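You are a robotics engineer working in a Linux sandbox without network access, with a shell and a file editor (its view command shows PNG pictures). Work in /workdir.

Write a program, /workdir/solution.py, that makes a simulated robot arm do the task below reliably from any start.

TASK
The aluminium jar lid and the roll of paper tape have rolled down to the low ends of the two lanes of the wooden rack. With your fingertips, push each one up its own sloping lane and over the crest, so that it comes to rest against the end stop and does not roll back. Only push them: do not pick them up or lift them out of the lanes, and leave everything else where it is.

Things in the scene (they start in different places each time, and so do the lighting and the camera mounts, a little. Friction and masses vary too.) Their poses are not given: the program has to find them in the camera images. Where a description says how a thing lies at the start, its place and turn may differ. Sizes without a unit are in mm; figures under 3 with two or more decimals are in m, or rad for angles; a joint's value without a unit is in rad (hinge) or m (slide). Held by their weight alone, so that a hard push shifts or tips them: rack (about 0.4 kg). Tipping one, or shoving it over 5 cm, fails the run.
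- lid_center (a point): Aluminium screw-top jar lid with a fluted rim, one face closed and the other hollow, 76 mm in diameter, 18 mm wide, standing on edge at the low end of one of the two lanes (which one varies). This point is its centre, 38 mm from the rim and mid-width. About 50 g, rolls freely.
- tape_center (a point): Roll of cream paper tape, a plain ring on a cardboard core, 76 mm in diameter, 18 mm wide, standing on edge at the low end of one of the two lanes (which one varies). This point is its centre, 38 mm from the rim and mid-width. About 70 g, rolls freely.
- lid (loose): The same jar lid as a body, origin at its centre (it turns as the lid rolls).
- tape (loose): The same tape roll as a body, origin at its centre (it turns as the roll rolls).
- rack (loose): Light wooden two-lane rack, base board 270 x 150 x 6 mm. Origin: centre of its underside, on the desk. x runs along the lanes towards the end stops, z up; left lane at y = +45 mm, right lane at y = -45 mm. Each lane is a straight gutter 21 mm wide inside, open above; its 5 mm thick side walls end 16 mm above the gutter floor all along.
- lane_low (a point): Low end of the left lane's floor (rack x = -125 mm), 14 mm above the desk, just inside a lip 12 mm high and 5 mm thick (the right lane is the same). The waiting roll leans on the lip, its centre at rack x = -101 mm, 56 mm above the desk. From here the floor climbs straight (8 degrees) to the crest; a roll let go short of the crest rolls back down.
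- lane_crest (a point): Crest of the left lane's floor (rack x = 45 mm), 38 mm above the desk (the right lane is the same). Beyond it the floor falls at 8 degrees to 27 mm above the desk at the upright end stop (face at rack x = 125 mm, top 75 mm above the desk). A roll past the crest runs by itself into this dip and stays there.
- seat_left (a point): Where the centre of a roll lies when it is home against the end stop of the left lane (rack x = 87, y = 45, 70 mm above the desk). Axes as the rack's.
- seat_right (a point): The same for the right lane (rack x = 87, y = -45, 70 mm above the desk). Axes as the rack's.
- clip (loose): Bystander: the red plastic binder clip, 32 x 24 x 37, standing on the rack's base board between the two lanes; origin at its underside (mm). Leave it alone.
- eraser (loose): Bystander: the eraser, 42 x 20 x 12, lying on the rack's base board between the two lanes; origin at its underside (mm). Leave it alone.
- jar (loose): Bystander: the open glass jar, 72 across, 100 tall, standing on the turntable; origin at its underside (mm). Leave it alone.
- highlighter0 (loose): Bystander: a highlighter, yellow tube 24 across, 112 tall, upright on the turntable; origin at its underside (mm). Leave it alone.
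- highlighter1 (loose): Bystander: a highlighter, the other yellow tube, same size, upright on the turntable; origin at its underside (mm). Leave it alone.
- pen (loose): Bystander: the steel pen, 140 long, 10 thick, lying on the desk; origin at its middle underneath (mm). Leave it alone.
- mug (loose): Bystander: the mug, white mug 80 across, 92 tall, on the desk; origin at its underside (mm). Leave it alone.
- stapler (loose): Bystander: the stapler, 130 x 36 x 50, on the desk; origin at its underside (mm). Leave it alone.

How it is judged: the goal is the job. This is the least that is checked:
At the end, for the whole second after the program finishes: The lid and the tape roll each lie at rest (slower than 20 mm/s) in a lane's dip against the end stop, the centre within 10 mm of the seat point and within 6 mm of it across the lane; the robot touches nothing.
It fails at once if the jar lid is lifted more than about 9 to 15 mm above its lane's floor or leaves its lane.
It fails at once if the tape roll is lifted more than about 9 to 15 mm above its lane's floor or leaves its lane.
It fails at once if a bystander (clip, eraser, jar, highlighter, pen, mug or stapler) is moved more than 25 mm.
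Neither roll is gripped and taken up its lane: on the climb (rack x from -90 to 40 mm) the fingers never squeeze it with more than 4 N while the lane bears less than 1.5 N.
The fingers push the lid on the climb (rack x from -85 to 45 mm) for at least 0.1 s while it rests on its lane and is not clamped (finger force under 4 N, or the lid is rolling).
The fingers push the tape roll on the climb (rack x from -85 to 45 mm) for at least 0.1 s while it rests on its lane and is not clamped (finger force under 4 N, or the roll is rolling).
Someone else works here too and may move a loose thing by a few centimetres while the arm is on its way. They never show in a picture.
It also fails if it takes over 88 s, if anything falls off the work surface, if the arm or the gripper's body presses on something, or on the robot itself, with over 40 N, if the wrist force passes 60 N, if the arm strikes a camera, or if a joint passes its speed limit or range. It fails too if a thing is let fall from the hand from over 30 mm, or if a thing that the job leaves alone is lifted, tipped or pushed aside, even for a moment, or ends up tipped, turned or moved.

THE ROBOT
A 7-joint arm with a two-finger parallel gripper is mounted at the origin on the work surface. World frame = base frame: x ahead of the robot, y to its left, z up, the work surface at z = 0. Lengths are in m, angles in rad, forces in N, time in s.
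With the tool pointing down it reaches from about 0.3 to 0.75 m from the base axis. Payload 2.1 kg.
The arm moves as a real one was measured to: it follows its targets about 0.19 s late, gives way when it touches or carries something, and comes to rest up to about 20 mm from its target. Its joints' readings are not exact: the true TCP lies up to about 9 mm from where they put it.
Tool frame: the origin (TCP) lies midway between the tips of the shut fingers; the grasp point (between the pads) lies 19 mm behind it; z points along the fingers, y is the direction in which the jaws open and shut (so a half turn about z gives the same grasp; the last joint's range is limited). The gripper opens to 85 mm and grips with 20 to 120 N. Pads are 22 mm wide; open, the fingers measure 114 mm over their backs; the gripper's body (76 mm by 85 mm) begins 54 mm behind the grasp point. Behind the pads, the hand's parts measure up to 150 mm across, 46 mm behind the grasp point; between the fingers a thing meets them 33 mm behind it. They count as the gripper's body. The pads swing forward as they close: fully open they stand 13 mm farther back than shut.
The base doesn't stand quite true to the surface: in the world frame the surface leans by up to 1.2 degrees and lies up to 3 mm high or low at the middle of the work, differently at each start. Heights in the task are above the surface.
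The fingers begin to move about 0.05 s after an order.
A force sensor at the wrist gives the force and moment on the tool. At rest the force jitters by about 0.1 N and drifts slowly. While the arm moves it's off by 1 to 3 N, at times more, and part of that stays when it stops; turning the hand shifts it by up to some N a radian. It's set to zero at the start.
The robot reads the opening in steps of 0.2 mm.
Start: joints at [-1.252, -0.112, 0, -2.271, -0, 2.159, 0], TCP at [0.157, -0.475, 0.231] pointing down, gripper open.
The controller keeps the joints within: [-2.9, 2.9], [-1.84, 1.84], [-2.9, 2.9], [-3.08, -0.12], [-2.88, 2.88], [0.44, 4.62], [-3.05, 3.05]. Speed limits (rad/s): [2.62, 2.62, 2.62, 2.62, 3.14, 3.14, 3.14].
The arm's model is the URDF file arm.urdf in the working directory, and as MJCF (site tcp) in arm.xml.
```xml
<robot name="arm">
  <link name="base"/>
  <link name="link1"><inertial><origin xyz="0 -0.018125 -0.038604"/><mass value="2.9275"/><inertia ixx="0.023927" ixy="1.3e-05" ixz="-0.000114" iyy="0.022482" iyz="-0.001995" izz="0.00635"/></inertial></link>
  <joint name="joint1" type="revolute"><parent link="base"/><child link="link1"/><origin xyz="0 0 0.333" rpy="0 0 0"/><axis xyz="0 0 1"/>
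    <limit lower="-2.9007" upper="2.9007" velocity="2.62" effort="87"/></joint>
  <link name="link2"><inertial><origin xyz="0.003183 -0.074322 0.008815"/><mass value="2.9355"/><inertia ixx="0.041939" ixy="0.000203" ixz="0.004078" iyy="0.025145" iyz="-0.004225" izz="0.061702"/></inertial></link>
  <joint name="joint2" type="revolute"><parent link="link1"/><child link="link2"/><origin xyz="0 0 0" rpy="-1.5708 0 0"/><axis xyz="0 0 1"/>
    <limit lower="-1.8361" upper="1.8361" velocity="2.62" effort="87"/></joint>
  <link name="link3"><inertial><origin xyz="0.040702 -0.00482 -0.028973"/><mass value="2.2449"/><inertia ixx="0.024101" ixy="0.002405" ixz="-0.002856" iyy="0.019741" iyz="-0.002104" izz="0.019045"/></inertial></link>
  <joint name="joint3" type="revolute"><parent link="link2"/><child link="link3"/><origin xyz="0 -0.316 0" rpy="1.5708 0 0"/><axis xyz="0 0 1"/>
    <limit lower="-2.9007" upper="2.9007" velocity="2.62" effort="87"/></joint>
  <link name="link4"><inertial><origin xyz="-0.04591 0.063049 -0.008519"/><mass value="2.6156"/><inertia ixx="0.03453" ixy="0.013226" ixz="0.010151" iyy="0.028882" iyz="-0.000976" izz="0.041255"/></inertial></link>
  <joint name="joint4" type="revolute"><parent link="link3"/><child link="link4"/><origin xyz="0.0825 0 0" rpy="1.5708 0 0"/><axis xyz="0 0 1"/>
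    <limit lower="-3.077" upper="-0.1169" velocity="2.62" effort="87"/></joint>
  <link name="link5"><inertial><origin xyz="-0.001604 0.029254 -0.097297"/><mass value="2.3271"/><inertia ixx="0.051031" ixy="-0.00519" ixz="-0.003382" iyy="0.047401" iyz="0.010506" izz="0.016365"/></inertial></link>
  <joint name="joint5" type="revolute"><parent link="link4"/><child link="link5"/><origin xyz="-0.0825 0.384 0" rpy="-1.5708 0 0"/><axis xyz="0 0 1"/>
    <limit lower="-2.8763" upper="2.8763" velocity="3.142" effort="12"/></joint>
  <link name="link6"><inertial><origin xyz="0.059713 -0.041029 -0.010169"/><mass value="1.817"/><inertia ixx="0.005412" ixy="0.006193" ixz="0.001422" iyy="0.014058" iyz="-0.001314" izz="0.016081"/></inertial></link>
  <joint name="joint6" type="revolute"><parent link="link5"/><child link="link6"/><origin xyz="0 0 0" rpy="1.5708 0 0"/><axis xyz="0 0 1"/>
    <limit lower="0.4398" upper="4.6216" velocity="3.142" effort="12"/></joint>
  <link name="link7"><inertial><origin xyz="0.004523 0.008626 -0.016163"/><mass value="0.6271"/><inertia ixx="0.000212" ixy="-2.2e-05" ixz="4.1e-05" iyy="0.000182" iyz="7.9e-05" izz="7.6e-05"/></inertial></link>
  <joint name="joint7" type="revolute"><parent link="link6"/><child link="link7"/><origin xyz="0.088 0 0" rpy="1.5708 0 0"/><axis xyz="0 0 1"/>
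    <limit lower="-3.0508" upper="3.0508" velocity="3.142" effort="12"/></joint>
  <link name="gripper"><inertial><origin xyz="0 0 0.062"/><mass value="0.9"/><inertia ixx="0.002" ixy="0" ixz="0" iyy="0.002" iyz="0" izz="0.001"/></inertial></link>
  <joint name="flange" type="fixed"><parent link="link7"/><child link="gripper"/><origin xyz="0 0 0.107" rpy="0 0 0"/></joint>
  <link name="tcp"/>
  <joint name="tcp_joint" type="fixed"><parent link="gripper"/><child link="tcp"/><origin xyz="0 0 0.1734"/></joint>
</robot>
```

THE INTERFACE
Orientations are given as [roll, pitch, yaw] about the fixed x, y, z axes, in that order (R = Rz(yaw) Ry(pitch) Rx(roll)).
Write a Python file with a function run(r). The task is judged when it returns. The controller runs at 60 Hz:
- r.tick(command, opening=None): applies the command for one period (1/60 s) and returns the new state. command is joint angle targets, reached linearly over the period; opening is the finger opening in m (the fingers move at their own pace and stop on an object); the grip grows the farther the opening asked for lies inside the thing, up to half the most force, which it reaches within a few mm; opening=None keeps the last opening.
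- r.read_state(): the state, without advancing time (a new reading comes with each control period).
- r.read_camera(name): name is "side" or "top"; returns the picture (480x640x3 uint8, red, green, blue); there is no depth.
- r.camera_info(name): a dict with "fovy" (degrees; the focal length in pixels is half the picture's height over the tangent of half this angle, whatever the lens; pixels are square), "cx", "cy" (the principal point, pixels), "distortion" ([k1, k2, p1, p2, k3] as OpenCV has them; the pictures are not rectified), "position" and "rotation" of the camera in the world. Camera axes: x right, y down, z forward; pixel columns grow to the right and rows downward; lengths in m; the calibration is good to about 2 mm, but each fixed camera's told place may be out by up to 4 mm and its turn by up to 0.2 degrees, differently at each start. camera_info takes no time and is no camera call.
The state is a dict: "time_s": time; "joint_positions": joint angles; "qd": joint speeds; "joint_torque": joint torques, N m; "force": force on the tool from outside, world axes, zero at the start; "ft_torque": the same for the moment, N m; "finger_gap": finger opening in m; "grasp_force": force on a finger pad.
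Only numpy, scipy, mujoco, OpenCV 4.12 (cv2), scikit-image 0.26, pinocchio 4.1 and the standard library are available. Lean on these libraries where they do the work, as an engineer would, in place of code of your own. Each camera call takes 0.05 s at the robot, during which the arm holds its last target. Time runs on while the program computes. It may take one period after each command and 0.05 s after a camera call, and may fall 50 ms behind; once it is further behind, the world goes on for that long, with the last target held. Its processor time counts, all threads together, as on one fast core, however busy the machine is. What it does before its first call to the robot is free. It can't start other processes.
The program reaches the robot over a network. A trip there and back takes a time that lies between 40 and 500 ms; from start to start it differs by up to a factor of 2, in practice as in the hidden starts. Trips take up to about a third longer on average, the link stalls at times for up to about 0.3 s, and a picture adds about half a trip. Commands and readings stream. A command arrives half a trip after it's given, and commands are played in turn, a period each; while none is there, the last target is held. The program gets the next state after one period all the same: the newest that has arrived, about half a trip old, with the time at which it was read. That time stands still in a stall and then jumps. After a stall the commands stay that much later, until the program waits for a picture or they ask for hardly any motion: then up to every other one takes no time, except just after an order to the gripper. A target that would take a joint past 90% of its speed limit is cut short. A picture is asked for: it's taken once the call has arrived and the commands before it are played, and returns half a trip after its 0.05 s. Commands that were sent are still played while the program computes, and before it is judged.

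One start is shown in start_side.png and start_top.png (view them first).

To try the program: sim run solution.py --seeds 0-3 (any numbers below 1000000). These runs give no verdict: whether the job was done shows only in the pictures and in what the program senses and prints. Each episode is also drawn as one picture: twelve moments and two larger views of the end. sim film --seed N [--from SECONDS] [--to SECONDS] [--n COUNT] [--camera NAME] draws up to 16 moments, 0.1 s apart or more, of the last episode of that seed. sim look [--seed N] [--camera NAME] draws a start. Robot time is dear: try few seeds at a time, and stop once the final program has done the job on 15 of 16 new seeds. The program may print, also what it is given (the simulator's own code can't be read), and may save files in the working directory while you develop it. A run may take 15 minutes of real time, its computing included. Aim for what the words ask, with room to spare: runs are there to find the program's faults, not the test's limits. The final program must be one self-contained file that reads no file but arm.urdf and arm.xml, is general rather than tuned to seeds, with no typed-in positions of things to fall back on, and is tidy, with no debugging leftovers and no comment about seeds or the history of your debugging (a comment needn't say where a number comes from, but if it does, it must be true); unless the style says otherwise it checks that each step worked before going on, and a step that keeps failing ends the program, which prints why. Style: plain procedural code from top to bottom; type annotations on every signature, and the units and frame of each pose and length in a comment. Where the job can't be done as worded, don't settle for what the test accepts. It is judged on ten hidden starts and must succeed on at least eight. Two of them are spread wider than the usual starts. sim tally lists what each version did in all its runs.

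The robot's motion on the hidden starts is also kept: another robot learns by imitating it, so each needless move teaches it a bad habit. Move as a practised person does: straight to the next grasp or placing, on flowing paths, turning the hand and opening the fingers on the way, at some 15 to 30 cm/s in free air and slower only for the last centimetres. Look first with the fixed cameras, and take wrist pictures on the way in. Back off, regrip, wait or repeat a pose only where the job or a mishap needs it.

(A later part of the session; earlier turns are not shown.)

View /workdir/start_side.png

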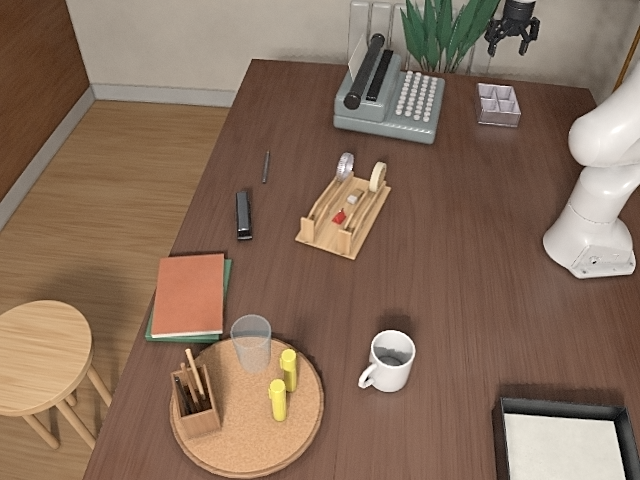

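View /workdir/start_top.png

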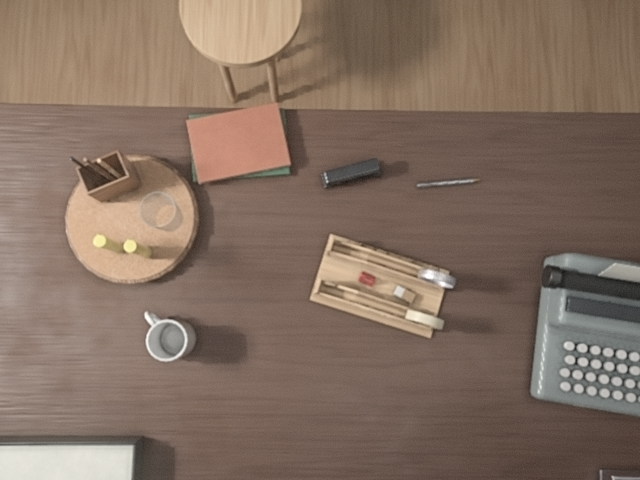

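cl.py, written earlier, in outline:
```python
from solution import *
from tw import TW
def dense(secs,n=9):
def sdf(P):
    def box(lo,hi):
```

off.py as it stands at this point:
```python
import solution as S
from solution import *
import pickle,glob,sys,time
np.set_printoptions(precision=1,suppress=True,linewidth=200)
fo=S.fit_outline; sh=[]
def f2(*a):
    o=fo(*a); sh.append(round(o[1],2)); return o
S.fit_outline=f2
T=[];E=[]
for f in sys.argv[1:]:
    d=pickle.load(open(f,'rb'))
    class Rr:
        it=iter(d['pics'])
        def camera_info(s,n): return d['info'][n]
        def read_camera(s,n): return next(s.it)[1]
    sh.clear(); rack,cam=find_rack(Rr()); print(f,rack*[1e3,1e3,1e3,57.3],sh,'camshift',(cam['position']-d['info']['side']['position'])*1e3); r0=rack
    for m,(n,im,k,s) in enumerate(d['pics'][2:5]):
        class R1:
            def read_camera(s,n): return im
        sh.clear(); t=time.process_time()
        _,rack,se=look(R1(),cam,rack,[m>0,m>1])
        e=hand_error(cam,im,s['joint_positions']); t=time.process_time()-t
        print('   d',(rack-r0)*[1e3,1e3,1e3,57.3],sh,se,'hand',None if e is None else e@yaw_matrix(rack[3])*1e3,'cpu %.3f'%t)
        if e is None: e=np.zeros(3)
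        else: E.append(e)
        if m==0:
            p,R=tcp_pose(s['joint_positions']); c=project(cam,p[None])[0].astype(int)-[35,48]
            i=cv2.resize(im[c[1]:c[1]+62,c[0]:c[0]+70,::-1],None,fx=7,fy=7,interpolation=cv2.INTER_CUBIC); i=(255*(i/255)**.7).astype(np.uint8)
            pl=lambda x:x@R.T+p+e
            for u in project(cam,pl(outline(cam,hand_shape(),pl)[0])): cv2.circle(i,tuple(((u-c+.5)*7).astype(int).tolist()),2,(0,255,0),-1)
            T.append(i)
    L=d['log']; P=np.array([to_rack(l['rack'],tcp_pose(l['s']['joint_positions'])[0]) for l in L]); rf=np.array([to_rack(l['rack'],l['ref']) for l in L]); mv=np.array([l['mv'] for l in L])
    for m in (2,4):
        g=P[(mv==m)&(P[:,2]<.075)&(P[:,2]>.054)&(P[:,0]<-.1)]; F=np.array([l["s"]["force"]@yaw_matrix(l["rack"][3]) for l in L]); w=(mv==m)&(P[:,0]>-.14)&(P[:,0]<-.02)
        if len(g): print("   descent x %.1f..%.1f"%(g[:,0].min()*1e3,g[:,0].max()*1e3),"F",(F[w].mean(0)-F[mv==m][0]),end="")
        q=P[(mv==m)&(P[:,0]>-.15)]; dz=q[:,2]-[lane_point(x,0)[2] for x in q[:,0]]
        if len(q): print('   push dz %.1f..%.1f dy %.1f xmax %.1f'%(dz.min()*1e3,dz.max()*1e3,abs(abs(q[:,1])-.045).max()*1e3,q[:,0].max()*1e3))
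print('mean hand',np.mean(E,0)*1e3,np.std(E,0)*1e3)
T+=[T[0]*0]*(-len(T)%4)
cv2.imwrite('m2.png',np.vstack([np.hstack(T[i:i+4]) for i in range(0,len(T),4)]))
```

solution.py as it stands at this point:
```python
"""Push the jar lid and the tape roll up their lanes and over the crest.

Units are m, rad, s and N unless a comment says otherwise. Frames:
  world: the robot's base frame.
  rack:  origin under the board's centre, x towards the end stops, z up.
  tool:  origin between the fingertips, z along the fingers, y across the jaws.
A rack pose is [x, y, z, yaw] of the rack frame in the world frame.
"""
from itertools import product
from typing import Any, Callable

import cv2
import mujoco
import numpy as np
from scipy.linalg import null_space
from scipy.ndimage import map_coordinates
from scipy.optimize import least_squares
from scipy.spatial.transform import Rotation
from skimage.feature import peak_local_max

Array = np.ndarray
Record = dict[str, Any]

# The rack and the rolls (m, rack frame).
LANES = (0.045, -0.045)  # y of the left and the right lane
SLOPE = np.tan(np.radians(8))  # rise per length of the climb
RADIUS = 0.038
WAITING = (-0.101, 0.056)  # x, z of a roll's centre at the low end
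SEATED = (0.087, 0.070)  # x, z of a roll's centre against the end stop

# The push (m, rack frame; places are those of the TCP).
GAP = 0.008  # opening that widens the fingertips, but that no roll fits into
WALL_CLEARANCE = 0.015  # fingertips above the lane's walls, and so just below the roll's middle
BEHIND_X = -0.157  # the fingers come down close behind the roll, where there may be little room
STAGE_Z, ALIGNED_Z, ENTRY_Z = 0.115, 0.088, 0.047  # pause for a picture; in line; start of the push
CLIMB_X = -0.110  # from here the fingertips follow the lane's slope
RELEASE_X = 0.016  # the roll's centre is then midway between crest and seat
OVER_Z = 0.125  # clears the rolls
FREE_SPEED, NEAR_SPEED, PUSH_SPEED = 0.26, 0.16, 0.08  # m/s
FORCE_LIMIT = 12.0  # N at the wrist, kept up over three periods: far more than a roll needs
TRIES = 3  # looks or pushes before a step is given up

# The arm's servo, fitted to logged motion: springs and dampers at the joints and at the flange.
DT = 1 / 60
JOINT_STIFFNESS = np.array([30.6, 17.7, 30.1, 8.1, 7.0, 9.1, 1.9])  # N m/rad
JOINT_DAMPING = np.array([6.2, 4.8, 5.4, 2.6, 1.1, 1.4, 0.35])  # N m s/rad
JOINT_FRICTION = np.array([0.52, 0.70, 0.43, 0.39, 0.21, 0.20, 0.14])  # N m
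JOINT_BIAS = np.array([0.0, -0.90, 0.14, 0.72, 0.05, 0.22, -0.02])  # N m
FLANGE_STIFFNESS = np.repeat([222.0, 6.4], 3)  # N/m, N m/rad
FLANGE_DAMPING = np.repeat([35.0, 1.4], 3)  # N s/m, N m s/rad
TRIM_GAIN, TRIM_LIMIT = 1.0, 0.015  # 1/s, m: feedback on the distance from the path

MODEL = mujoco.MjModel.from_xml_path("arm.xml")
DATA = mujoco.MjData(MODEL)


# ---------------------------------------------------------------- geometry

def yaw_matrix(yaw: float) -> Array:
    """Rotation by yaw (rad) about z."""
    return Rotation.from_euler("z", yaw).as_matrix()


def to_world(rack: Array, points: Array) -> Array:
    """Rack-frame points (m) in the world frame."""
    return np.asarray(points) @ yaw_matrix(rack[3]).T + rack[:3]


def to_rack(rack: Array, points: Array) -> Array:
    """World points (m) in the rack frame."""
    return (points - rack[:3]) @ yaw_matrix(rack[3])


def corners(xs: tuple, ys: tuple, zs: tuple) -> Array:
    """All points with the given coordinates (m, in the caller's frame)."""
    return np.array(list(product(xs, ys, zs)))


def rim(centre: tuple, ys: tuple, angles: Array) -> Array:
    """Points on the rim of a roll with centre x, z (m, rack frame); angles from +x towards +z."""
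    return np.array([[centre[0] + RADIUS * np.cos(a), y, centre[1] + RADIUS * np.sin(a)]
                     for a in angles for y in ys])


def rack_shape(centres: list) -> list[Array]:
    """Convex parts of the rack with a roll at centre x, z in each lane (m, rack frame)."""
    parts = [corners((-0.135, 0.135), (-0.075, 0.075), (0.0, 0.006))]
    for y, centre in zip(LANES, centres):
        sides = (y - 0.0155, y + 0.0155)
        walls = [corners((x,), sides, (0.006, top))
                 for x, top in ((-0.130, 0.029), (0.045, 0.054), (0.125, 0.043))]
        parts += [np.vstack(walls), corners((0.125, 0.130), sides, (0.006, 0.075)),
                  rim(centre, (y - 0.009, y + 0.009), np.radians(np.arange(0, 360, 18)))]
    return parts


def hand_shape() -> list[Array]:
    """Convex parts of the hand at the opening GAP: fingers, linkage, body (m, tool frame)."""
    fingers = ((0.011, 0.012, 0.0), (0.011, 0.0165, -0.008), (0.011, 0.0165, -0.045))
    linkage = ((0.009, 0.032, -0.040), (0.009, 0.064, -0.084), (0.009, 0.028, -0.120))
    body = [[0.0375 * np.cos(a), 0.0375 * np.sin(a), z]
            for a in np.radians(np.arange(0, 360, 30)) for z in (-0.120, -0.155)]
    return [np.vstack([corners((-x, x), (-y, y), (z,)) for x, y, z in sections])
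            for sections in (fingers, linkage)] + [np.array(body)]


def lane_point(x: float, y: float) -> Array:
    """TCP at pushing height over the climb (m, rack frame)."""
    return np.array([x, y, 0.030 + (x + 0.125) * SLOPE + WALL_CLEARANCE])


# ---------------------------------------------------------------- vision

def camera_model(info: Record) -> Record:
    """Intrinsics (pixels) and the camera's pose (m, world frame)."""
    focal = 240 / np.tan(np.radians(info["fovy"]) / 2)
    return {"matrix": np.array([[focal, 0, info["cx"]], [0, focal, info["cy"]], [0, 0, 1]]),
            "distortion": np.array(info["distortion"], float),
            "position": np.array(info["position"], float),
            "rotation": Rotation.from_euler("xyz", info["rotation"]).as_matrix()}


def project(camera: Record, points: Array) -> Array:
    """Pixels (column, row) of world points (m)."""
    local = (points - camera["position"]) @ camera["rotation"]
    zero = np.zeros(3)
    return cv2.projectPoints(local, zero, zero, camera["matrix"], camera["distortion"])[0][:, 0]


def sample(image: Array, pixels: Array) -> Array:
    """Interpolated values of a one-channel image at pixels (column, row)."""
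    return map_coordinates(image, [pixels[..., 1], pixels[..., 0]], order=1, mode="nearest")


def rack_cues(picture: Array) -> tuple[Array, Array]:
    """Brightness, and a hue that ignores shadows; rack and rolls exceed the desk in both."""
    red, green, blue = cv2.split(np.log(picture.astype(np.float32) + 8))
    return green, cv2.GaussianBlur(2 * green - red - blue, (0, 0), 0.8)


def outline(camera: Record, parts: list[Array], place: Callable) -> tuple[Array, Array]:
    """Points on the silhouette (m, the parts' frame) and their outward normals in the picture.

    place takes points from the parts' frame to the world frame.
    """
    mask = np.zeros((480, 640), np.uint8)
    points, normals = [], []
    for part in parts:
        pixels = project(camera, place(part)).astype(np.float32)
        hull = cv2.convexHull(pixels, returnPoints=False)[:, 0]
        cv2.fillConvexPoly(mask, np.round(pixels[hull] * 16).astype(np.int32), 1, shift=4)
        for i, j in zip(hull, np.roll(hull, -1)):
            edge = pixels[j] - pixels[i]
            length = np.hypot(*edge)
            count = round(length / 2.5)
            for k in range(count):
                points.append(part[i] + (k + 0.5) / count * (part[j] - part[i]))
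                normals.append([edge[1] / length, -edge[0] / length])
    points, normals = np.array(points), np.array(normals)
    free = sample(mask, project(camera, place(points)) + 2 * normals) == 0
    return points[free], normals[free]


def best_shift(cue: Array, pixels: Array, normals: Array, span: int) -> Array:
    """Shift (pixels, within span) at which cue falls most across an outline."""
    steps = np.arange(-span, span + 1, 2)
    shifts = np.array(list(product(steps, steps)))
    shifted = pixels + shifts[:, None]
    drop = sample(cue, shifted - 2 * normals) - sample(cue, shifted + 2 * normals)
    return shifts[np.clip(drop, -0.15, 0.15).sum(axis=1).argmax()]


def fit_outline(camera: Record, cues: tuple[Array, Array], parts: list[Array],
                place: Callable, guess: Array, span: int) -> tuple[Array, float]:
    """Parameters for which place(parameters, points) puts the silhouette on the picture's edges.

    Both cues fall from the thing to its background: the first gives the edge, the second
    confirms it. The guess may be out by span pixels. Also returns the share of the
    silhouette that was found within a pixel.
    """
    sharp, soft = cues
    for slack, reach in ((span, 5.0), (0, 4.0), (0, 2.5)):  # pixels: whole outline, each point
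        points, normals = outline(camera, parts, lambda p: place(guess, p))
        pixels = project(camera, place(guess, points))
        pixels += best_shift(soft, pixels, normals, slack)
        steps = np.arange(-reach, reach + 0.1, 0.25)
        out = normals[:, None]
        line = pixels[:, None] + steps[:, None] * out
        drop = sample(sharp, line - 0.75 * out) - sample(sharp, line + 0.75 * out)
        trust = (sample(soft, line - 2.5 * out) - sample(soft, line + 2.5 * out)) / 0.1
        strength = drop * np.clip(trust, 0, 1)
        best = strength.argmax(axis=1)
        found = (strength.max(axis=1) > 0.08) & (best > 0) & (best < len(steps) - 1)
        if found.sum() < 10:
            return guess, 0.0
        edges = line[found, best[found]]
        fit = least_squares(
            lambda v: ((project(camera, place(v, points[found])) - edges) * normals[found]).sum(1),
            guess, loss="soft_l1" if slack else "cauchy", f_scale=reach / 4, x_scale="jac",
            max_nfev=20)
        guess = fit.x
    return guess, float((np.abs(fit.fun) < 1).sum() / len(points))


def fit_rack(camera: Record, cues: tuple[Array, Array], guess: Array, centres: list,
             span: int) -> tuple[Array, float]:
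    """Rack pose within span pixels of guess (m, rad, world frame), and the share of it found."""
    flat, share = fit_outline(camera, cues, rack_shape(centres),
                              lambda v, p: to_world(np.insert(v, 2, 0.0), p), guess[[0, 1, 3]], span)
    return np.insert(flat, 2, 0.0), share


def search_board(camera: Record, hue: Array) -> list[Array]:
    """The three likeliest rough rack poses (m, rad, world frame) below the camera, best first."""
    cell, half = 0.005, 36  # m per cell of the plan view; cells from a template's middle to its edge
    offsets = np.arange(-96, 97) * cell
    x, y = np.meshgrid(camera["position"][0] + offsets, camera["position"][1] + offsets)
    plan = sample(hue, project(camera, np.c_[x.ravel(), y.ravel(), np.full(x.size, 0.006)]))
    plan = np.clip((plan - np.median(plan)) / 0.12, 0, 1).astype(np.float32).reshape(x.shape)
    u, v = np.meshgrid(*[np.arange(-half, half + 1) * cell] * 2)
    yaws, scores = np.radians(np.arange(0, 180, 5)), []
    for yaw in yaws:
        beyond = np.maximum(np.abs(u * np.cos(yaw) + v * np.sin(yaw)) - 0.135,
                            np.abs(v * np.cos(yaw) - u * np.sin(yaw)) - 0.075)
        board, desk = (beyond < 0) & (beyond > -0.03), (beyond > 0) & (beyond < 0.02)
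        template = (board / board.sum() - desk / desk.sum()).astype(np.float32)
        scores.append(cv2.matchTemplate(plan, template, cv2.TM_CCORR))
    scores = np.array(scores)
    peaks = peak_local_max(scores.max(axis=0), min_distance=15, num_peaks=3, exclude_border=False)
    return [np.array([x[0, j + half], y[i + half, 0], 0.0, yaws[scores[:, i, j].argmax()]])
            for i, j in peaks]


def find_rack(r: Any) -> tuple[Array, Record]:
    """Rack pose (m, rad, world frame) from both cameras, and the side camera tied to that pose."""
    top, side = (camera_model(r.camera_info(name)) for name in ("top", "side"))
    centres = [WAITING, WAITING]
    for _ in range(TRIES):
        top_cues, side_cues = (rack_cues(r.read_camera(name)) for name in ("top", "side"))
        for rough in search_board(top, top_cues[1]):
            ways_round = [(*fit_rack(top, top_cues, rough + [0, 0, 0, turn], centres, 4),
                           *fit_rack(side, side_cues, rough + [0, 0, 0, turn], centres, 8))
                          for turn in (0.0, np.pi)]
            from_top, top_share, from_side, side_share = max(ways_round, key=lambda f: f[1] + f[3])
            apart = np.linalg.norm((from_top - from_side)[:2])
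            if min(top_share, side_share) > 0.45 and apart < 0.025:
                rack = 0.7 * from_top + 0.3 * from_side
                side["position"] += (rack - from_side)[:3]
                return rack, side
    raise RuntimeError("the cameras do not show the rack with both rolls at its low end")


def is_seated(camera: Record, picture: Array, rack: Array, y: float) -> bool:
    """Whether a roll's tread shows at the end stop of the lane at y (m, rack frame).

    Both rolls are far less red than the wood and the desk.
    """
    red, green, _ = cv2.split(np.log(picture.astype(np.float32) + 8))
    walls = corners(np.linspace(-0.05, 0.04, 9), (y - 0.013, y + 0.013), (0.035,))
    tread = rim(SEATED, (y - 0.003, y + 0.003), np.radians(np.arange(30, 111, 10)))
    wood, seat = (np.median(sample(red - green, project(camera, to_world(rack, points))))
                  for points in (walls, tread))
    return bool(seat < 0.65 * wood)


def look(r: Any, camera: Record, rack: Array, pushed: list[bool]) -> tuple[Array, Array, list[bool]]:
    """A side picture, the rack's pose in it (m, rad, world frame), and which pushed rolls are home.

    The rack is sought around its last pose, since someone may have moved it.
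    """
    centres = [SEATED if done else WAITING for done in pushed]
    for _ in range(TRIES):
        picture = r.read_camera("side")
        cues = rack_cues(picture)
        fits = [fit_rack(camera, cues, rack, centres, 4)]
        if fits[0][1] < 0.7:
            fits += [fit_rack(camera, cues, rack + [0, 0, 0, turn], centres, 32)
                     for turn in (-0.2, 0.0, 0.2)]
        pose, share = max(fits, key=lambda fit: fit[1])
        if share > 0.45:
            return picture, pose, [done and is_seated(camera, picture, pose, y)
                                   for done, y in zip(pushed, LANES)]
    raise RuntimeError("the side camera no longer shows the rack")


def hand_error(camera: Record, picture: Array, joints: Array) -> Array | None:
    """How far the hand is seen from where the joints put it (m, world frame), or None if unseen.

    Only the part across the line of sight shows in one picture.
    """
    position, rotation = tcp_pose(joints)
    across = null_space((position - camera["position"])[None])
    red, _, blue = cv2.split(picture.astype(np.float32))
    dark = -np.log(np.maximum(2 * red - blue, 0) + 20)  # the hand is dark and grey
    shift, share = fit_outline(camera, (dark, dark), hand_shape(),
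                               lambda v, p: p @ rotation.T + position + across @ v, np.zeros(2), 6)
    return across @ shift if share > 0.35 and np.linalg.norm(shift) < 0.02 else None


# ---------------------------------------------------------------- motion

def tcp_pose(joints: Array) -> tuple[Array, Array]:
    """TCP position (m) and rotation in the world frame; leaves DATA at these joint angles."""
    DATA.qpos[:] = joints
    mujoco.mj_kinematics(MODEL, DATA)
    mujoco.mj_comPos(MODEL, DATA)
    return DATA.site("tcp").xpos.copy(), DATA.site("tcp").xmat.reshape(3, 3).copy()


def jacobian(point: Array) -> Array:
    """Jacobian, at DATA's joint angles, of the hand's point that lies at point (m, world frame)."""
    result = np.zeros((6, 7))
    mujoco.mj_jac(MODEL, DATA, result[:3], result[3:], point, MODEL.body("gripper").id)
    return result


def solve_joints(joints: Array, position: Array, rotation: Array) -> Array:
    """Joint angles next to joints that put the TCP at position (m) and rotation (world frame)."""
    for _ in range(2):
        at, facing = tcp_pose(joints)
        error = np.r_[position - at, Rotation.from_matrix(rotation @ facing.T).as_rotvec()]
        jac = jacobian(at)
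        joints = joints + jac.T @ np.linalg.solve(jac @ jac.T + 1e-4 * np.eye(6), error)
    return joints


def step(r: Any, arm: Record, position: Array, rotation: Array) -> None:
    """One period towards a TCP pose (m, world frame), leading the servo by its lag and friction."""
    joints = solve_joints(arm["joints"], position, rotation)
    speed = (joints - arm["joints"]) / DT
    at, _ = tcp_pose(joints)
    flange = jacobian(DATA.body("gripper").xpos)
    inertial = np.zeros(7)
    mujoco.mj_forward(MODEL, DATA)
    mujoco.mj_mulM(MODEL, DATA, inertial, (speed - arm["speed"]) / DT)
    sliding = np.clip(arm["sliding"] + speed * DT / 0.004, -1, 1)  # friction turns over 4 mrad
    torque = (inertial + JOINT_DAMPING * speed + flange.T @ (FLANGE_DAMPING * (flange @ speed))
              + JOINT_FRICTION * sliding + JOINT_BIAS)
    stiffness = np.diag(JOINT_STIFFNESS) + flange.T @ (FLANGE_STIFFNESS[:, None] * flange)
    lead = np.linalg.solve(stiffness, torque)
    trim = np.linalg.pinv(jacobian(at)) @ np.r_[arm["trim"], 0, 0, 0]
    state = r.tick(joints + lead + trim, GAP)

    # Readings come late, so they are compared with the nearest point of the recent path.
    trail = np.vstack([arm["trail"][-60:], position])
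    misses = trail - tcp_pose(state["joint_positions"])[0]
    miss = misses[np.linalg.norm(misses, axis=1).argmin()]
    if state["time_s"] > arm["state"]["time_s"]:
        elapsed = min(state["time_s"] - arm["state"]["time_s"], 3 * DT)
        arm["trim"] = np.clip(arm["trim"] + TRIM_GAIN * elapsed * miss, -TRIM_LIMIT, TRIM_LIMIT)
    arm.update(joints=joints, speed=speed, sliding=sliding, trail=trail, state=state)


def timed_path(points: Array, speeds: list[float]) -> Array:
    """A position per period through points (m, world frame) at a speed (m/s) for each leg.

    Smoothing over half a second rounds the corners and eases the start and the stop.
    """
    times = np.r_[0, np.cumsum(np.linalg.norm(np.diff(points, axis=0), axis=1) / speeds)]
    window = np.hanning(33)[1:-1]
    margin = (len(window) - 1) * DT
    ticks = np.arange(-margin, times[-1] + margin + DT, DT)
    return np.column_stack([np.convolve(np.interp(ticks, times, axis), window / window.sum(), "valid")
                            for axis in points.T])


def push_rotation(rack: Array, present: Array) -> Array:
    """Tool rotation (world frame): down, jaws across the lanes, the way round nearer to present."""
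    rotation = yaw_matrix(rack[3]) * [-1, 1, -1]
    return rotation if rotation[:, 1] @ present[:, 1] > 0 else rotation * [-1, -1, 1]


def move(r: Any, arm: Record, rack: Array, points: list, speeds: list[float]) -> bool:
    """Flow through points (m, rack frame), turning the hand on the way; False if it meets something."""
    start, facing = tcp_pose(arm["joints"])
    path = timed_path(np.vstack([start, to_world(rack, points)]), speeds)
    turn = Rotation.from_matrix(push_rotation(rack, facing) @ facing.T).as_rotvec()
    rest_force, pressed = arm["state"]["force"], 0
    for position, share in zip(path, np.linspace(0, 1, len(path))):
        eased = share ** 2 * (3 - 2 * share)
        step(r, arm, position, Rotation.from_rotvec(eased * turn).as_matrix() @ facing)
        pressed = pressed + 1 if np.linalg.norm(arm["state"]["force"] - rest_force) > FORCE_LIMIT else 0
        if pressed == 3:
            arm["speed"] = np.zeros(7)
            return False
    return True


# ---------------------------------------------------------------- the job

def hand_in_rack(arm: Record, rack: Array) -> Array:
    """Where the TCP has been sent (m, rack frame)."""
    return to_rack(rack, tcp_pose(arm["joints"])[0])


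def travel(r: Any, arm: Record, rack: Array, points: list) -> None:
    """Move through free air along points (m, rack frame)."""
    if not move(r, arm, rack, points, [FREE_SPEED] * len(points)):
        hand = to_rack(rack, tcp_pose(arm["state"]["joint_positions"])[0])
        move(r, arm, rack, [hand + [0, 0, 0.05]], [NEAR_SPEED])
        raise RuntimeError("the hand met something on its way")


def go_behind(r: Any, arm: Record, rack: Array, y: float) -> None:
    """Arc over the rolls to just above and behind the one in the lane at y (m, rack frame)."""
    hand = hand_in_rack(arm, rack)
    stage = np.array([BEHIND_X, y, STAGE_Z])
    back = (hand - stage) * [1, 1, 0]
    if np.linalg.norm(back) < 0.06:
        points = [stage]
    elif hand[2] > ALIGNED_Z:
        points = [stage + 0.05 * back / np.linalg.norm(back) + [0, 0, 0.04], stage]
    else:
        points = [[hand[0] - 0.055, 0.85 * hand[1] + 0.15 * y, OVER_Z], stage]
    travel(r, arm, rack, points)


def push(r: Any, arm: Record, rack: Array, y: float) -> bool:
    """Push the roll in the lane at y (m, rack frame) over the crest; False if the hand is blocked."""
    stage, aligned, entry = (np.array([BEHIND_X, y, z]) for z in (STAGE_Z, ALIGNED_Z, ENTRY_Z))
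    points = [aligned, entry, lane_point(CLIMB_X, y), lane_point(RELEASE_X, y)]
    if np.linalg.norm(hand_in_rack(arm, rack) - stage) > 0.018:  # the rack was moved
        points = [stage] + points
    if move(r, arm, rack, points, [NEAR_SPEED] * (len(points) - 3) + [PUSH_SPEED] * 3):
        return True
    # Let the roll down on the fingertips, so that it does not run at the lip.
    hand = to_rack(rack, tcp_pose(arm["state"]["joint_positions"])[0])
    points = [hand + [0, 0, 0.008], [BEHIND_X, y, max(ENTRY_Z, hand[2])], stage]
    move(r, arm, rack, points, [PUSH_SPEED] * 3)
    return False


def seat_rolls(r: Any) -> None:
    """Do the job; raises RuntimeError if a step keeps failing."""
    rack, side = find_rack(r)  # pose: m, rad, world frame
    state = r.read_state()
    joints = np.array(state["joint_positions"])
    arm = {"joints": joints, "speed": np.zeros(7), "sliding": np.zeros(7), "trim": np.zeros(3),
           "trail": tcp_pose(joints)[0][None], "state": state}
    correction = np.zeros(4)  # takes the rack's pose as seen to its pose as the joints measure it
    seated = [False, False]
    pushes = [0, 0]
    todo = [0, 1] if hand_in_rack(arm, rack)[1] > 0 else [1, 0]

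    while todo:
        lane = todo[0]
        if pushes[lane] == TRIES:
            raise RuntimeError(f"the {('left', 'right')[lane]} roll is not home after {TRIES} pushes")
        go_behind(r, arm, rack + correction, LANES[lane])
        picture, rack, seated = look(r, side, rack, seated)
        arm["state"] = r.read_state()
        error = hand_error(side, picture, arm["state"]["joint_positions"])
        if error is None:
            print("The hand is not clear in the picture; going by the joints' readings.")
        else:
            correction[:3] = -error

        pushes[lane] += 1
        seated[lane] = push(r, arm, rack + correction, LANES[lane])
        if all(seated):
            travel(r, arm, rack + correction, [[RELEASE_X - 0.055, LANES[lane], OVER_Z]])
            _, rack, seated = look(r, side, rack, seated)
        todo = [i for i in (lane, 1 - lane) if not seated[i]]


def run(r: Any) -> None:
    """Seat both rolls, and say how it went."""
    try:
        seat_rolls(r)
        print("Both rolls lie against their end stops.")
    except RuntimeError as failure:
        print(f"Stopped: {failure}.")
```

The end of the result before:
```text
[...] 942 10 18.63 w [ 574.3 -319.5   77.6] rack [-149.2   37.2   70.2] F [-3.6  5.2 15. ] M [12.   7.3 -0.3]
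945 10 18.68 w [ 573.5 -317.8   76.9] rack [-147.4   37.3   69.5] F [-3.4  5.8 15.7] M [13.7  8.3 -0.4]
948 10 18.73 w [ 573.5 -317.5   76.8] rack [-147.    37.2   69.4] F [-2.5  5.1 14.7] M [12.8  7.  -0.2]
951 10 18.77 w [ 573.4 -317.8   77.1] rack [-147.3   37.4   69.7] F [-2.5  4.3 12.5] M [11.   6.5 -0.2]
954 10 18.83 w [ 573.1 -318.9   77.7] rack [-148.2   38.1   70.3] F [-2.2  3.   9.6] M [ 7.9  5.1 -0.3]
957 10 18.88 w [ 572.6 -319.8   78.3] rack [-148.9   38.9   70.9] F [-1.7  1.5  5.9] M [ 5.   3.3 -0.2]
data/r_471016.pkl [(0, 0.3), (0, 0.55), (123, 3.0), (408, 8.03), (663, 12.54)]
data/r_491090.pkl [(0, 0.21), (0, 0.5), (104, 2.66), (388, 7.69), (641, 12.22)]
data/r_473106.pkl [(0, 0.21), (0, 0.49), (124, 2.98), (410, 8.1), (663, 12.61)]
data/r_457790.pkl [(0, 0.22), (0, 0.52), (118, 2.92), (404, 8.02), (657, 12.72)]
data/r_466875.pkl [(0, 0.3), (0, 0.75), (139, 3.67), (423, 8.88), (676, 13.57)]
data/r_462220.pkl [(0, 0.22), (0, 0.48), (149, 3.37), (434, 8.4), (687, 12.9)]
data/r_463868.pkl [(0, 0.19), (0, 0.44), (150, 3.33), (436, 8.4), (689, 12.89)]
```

```bash
cd /workdir; cp solution.py v2.py; python - <<'E'
s=open('solution.py').read()
def rep(a,b,n=1):
    global s
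    assert s.count(a)==n,(a,s.count(a))
    s=s.replace(a,b)
def between(a,b,new):
    global s
    i=s.index(a); j=s.index(b,i); s=s[:i]+new+s[j:]
rep("from scipy.spatial.transform","from scipy.spatial import ConvexHull\nfrom scipy.spatial.transform")
rep("FREE_SPEED, NEAR","ELBOW_ROOM = 0.010  # wanted between the hand and an obstacle\nFREE_SPEED, NEAR")
rep('''def find_rack(r: Any) -> tuple[Array, Record]:
    """Rack pose (m, rad, world frame) from both cameras, and the side camera tied to that pose."""
''','''def find_obstacles(cameras: list[Record], pictures: list[Array], rack: Array) -> Array:
    """Points behind the rack (m, world frame), at the height of the hand's widest part, that are
    black in every picture: the typewriter's knob juts out there.
    """
    points = to_world(rack, corners(np.arange(-0.28, -0.12, 0.004), np.arange(-0.18, 0.18, 0.004),
                                    (0.10, 0.115, 0.13)))
    for camera, picture in zip(cameras, pictures):
        shade = darkness(picture)
        points = points[sample(shade, project(camera, points)) > np.median(shade) + 0.4]
        if len(points) == 0:
            break
    return points


def survey(r: Any) -> tuple[Array, Array, Record]:
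    """Rack pose, obstacle points (m, rad, world frame), and the side camera tied to that pose."""
''')
rep('''        top_cues, side_cues = (rack_cues(r.read_camera(name)) for name in ("top", "side"))
''','''        pictures = [r.read_camera(name) for name in ("top", "side")]
        top_cues, side_cues = map(rack_cues, pictures)
''')
rep("return rack, side\n","return rack, find_obstacles([top, side], pictures, rack), side\n")
rep('''def outline(''','''def darkness(picture: Array) -> Array:
    """A cue that is higher on black and dark grey things than on the brown desk."""
    red, _, blue = cv2.split(picture.astype(np.float32))
    return -np.log(np.maximum(2 * red - blue, 0) + 20)


def outline(''')
between("    red, _, blue = cv2.split(picture.astype(np.float32))\n    dark =","    shift, share","    dark = darkness(picture)\n")
between("def push_rotation","def move",'''def push_rotation(rack: Array, y: float, obstacles: Array, present: Array) -> Array:
    """Tool rotation (world frame) for the lane at y (m, rack frame), the way round nearer to present.

    The jaws lie across the lane. The hand is upright, or tilted as little as it takes to come
    down behind the roll clear of the obstacle points (m, world frame).
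    """
    upright = np.diag([-1.0, 1.0, -1.0])
    if (yaw_matrix(rack[3]) @ upright)[:, 1] @ present[:, 1] < 0:
        upright = np.diag([1.0, -1.0, -1.0])
    if len(obstacles) == 0:
        return yaw_matrix(rack[3]) @ upright
    near = np.vstack([to_rack(rack, obstacles) - [BEHIND_X, y, z] for z in (ENTRY_Z, ALIGNED_Z)])
    hulls = [ConvexHull(part).equations for part in hand_shape()]
    choices = []
    for tilt in product((0, -8, 8, -15, 15), (0, 5, 10)):  # degrees sideways, and over the roll
        rotation = Rotation.from_euler("xy", tilt, degrees=True).as_matrix() @ upright
        room = min((near @ rotation @ hull[:, :3].T + hull[:, 3]).max(axis=1).min() for hull in hulls)
        choices.append((min(room, ELBOW_ROOM), -np.hypot(*tilt), rotation))
    return yaw_matrix(rack[3]) @ max(choices, key=lambda choice: choice[:2])[2]


''')
between("def move","# ---------------------------------------------------------------- the job",'''def move(r: Any, arm: Record, rack: Array, points: list, speeds: list[float],
         force_limit: float = FORCE_LIMIT) -> bool:
    """Flow through points (m, rack frame), turning the hand to arm["aim"] on the way.

    If the hand is blocked, stops pressing and returns False.
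    """
    start, facing = tcp_pose(arm["joints"])
    path = timed_path(np.vstack([start, to_world(rack, points)]), speeds)
    turn = Rotation.from_matrix(arm["aim"] @ facing.T).as_rotvec()
    rest_force, pressed = arm["state"]["force"], 0
    for position, share in zip(path, np.linspace(0, 1, len(path))):
        eased = share ** 2 * (3 - 2 * share)
        step(r, arm, position, Rotation.from_rotvec(eased * turn).as_matrix() @ facing)
        force = np.linalg.norm(arm["state"]["force"] - rest_force)
        pressed = pressed + 1 if force > force_limit else 0
        if pressed == 3:
            arm.update(arm_at_rest(arm["state"]))
            return False
    return True


''')
rep('''def step(''','''def arm_at_rest(state: Record) -> Record:
    """What the motion code remembers, for an arm that stands where state has it.

    joints, speed: the planned motion. sliding: which way friction acts in each joint.
    trim: feedback offset, trail: recent TCP path (both m, world frame). aim: tool rotation wanted.
    """
    joints = np.array(state["joint_positions"])
    position, rotation = tcp_pose(joints)
    return {"joints": joints, "speed": np.zeros(7), "sliding": np.zeros(7), "trim": np.zeros(3),
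            "trail": position[None], "aim": rotation, "state": state}


def step(''')
rep('''        hand = to_rack(rack, tcp_pose(arm["state"]["joint_positions"])[0])
        move(r, arm, rack, [hand + [0, 0, 0.05]], [NEAR_SPEED])''','''        move(r, arm, rack, [hand_in_rack(arm, rack) + [0, 0, 0.05]], [NEAR_SPEED], np.inf)''')
rep('''    hand = to_rack(rack, tcp_pose(arm["state"]["joint_positions"])[0])
''','''    hand = hand_in_rack(arm, rack)
''')
rep("[PUSH_SPEED] * 3)\n    return False","[PUSH_SPEED] * 3, np.inf)\n    return False")
between("    rack, side = find_rack(r)","    correction =",'''    rack, obstacles, side = survey(r)  # m, rad, world frame
    arm = arm_at_rest(r.read_state())
''')
rep("        go_behind(r, arm, rack + c",'''        arm["aim"] = push_rotation(rack, LANES[lane], obstacles, arm["aim"])
        go_behind(r, arm, rack + c''')
between('''    points = [aligned, entry''','''        return True''','''    if np.linalg.norm(hand_in_rack(arm, rack) - stage) > 0.018:  # the rack was moved
        travel(r, arm, rack, [stage])
    points = [aligned, entry, lane_point(CLIMB_X, y), lane_point(RELEASE_X, y)]
    if move(r, arm, rack, points, [NEAR_SPEED] + [PUSH_SPEED] * 3):
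''')
rep('''def push(r: Any, arm: Record, rack: Array, y: float) -> bool:''','''def push(r: Any, arm: Record, rack: Array, y: float) -> bool:''')
rep('''    if np.linalg.norm(hand_in_rack(arm, rack) - stage) > 0.018:  # the rack was moved
        travel(r, arm, rack, [stage])
''','')
rep('''        picture, rack, seated = look(r, side, rack, seated)
''','''        picture, seen, seated = look(r, side, rack, seated)
''')
rep('''            correction[:3] = -error

''','''            correction[:3] = -error
        lane_end = [BEHIND_X, LANES[lane], STAGE_Z]
        moved = np.linalg.norm(to_world(seen, lane_end) - to_world(rack, lane_end))
        rack = seen
        if moved > 0.008:
            arm["aim"] = push_rotation(rack, LANES[lane], obstacles, arm["aim"])
            travel(r, arm, rack + correction, [lane_end])

''')
open('solution.py','w').write(s)
E
sed -i 's/rack,cam=find_rack(Rr())/rack,_,cam=survey(Rr())/' off.py
cat > ob.py <<'E'
from solution import *
import glob,pickle,time
from cl import sdf,H
np.set_printoptions(precision=0,suppress=True,linewidth=200); seen=set()
for f in glob.glob('data/r_*')+glob.glob('old/r_*'):
    if f[-10:] in seen: continue
    seen.add(f[-10:]); d=pickle.load(open(f,'rb'))
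    class Rr:
        it=iter(d['pics'])
        def camera_info(s,n): return d['info'][n]
        def read_camera(s,n): return next(s.it)[1]
    t=time.process_time(); rack,ob,cam=survey(Rr()); o=[]
    for y in LANES:
        R=push_rotation(rack,y,ob,tcp_pose(np.array([-1.252,-.112,0,-2.271,0,2.159,0]))[1])
        c=lambda R:min(sdf(H@R.T+to_world(rack,[BEHIND_X,y,z])) for z in(.047,.07,.1,.115))*1e3
        o+=[-np.degrees((yaw_matrix(rack[3]).T@R)[:2,2]),round(c(yaw_matrix(rack[3])*[-1,1,-1])),round(c(R))]
    if len(ob) or rack[1]<-.08: print(f[-10:],rack*[1e3,1e3,0,57.3],len(ob),(ob.min(0)*1e3,ob.max(0)*1e3) if len(ob) else '',*o,round(time.process_time()-t,2))
E
OMP_NUM_THREADS=1 python ob.py
```

```text
471016.pkl [ 494. -191.    0.  111.] 2682 (array([ 373., -516.,  100.]), array([ 635., -306.,  130.])) [ 5. 15.] 0 8 [ 10. -15.] -2 21 0.14
473106.pkl [ 515. -170.    0.  104.] 1767 (array([ 391., -480.,  100.]), array([ 587., -303.,  130.])) [  5. -15.] 7 10 [  0. -15.] 7 20 0.13
470453.pkl [ 563. -168.    0.  115.] 1566 (array([ 473., -497.,  100.]), array([ 618., -277.,  130.])) [  5. -15.] -8 3 [-0. -8.] 39 52 0.13
457790.pkl [ 548. -137.    0.   61.] 964 (array([ 428., -470.,  100.]), array([ 592., -224.,  130.])) [-0. -0.] 88 88 [ 5. -0.] 14 21 0.13
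466875.pkl [ 592. -161.    0.  100.] 1363 (array([ 455., -464.,  100.]), array([ 593., -289.,  130.])) [5. 8.] 0 6 [-0. -0.] 29 29 0.13
491090.pkl [ 470. -171.    0.   81.] 1764 (array([ 356., -471.,  100.]), array([ 619., -299.,  130.])) [10. 15.] 48 49 [ 10. -15.] -1 3 0.13
468221.pkl [515. -42.   0. 121.] 61 (array([ 480., -373.,  100.]), array([ 567., -325.,  130.])) [-0. -0.] 109 109 [-0. -0.] 158 158 0.11
444355.pkl [540. -91.   0.  96.] 203 (array([ 400., -382.,  100.]), array([ 586., -220.,  130.])) [-0. -0.] 75 75 [-0. -0.] 77 77 0.11
467061.pkl [ 524. -123.    0.  115.] 881 (array([ 424., -447.,  100.]), array([ 588., -251.,  130.])) [ 0. -8.] 37 38 [-0. -0.] 70 70 0.12
496080.pkl [542. -61.   0.  73.] 78 (array([ 549., -368.,  100.]), array([ 591., -346.,  130.])) [-0. -0.] 128 128 [-0. -0.] 90 90 0.11
445355.pkl [567. -45.   0.  58.] 129 (array([ 540., -378.,  100.]), array([ 584., -341.,  130.])) [-0. -0.] 163 163 [-0. -0.] 106 106 0.11
445369.pkl [ 596. -134.    0.   99.] 937 (array([ 450., -433.,  100.]), array([ 587., -325.,  130.])) [-0. -0.] 27 27 [-0. -0.] 54 54 0.12
446512.pkl [634. -97.   0.  95.] 251 (array([ 501., -391.,  100.]), array([ 588., -230.,  130.])) [-0. -0.] 63 63 [-0. -0.] 98 98 0.11
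```

```bash
cd /workdir; python - <<'E'
from solution import *
import glob,pickle
T=[];seen=set();K=[]
for f in glob.glob('data/r_*')+glob.glob('old/r_*'):
    if f[-10:] in seen: continue
    seen.add(f[-10:]); d=pickle.load(open(f,'rb')); r=[];k=[]
    for n,im,_,_ in d['pics'][:2]:
        cam=camera_model(d['info'][n]); c=project(cam,np.array([[.52,-.35,.08]]))[0].astype(int)-[60,60]; c[0]=min(c[0],520)
        s=darkness(im); s=cv2.medianBlur(s-np.median(s),3); k.append(np.median(sample(s,project(cam,corners((.56,.568,.576),(-.372,-.378),(.118,))))))
        o=im[:,:,::-1].copy(); o[s>.4]=(255,0,0); o[s>.55]=(0,200,0); o[s>.7]=(0,0,255)
        r.append(cv2.resize(o[c[1]:c[1]+120,c[0]:c[0]+120],None,fx=2,fy=2,interpolation=0))
    T.append(np.hstack(r)); K.append(k)
print(np.sort(K,0).round(2).T)
cv2.imwrite('m2.png',np.vstack([np.hstack(T[i:i+4]) for i in range(0,20,4)]))
E
```

View /workdir/m2.png

```text
[[0.47 0.52 0.53 0.54 0.55 0.55 0.55 0.55 0.55 0.57 0.57 0.58 0.58 0.58
  0.6  0.61 0.61 0.62 0.62 0.62 0.62 0.62 0.66 0.68 0.69 0.7  0.72 0.72]
 [0.61 0.63 0.67 0.7  0.72 0.72 0.73 0.73 0.74 0.74 0.75 0.75 0.76 0.77
  0.77 0.77 0.77 0.78 0.78 0.79 0.81 0.84 0.85 0.86 0.86 0.88 0.9  0.91]]
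```

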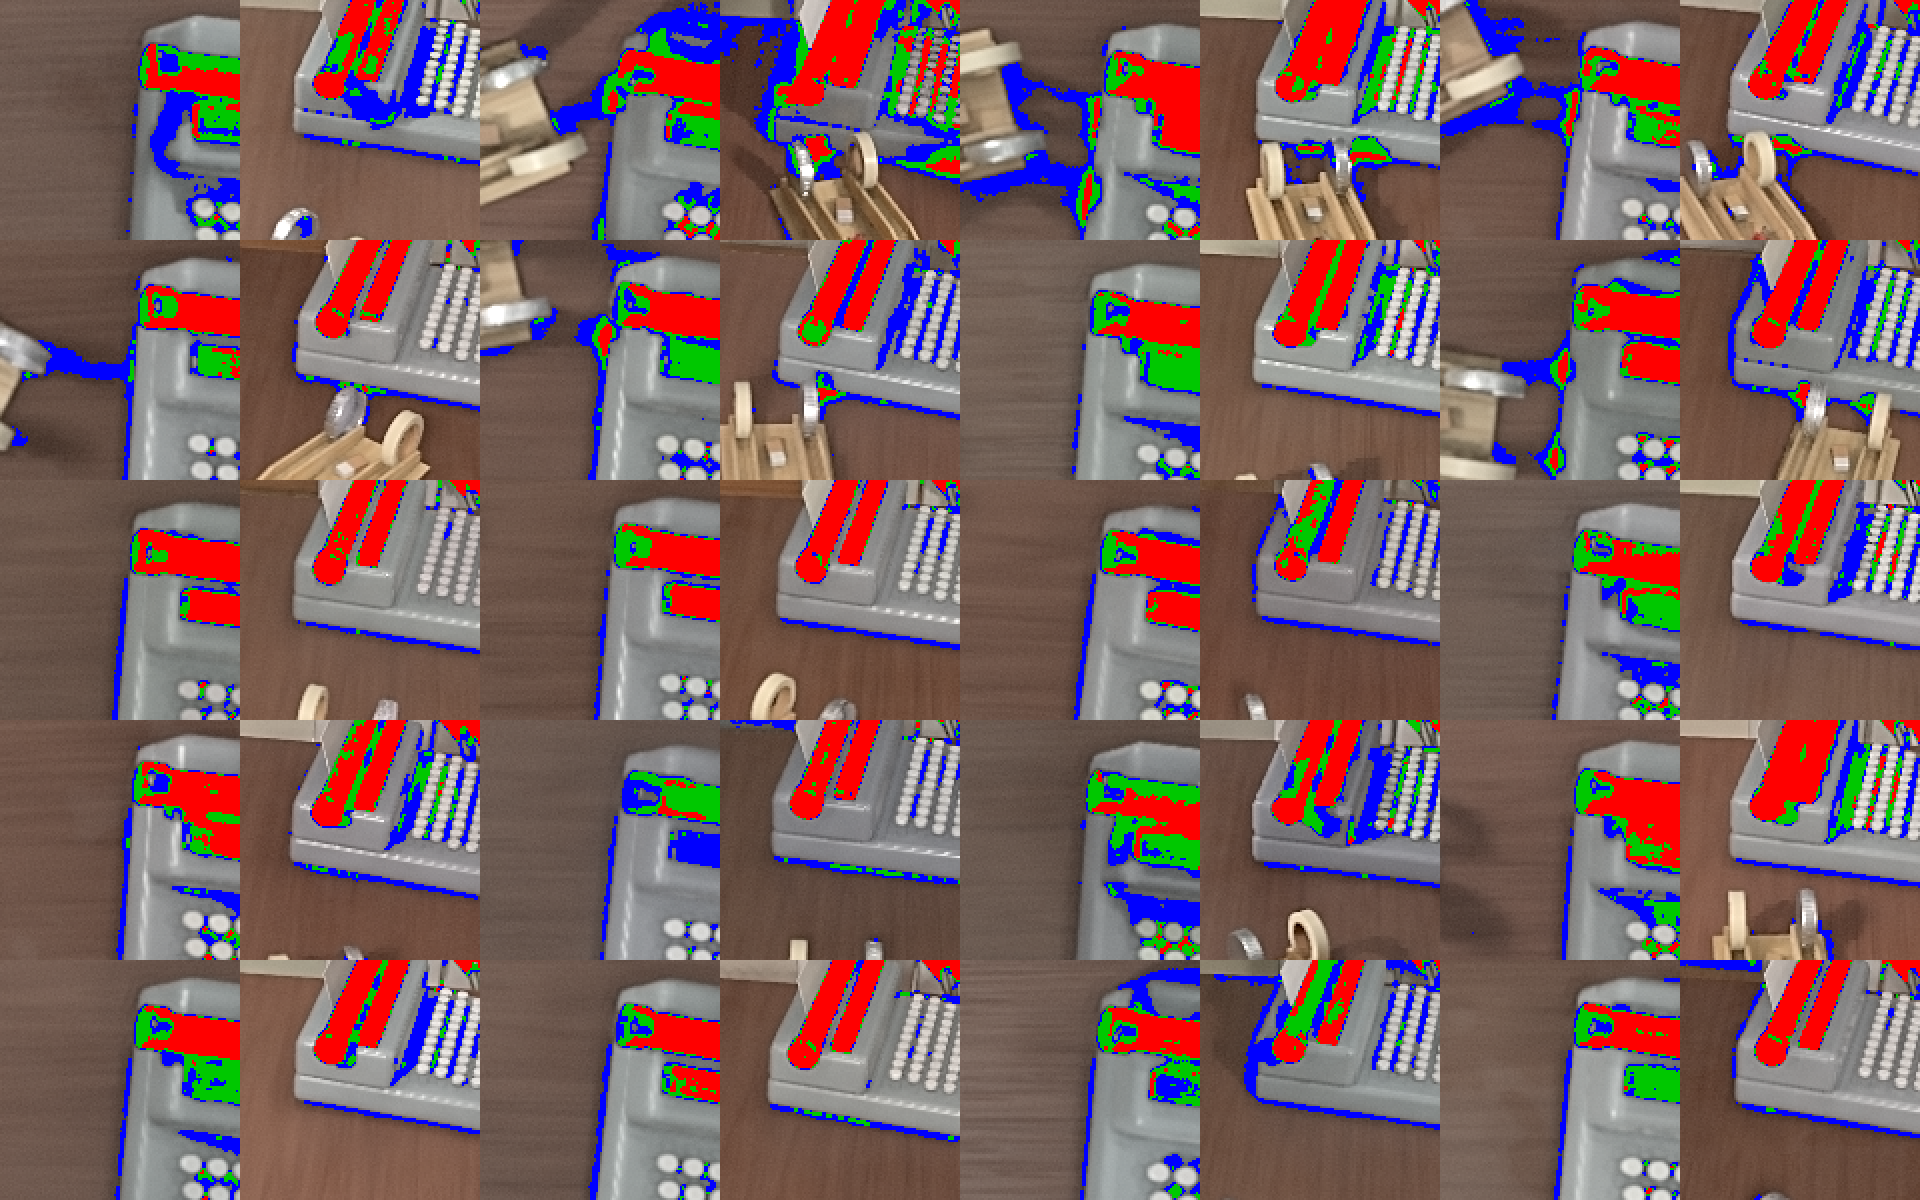

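```bash
cd /workdir; python - <<'E'
s=open('solution.py').read()
i=s.index('def find_obstacles'); j=s.index('def survey')
s=s[:i]+'''def find_obstacles(cameras: list[Record], pictures: list[Array], rack: Array) -> Array:
    """Points (m, world frame) of black things behind the rack, from the top and the side picture.

    The typewriter's knob can jut out there, at the height where the hand is widest.
    """
    points = to_world(rack, corners(np.arange(-0.26, -0.14, 0.004), np.arange(-0.18, 0.18, 0.004),
                                    (0.105, 0.12, 0.135)))
    black = np.ones(len(points), bool)
    disc = cv2.getStructuringElement(cv2.MORPH_ELLIPSE, (11, 11))  # pixels: wider than the shadows
    for camera, picture, contrast in zip(cameras, pictures, (0.45, 0.55)):
        dark = cv2.medianBlur(darkness(picture), 5)
        blobs = cv2.morphologyEx(dark, cv2.MORPH_OPEN, disc)
        black &= sample(blobs, project(camera, points)) > np.median(dark) + contrast
    return points[black]


'''+s[j:]
s=s.replace("# pixels: wider than the shadows","# pixels: drops narrow shadows")
open('solution.py','w').write(s)
E
OMP_NUM_THREADS=1 python ob.py
```

```text
471016.pkl [ 494. -191.    0.  111.] 1387 (array([ 490., -471.,  105.]), array([ 603., -327.,  135.])) [10. 15.] 0 13 [ 10. -15.] -2 21 0.13
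473106.pkl [ 515. -170.    0.  104.] 864 (array([ 488., -445.,  105.]), array([ 586., -349.,  135.])) [-0. -0.] 7 7 [-0. -0.] 7 7 0.13
470453.pkl [ 563. -168.    0.  115.] 1080 (array([ 496., -479.,  105.]), array([ 583., -345.,  135.])) [ 10. -15.] -8 10 [-0. -0.] 39 39 0.14
457790.pkl [ 548. -137.    0.   61.] 574 (array([ 540., -452.,  105.]), array([ 590., -348.,  135.])) [-0. -0.] 88 88 [ 5. -0.] 14 21 0.13
466875.pkl [ 592. -161.    0.  100.] 848 (array([ 498., -443.,  105.]), array([ 590., -319.,  135.])) [ 10. -15.] 0 18 [-0. -0.] 29 29 0.14
491090.pkl [ 470. -171.    0.   81.] 1054 (array([ 497., -452.,  105.]), array([ 592., -339.,  135.])) [-0. -0.] 48 48 [0. 8.] -1 14 0.13
444355.pkl [540. -91.   0.  96.] 22 (array([ 544., -352.,  120.]), array([ 576., -343.,  135.])) [-0. -0.] 75 75 [-0. -0.] 77 77 0.12
467061.pkl [ 524. -123.    0.  115.] 367 (array([ 494., -423.,  105.]), array([ 576., -342.,  135.])) [-0. -0.] 37 37 [-0. -0.] 70 70 0.11
445355.pkl [567. -45.   0.  58.] 26 (array([ 553., -361.,  120.]), array([ 582., -344.,  135.])) [-0. -0.] 163 163 [-0. -0.] 106 106 0.12
445369.pkl [ 596. -134.    0.   99.] 441 (array([ 496., -412.,  105.]), array([ 582., -342.,  135.])) [-0. -0.] 27 27 [-0. -0.] 54 54 0.12
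446512.pkl [634. -97.   0.  95.] 99 (array([ 543., -367.,  105.]), array([ 583., -345.,  135.])) [-0. -0.] 63 63 [-0. -0.] 98 98 0.12
```

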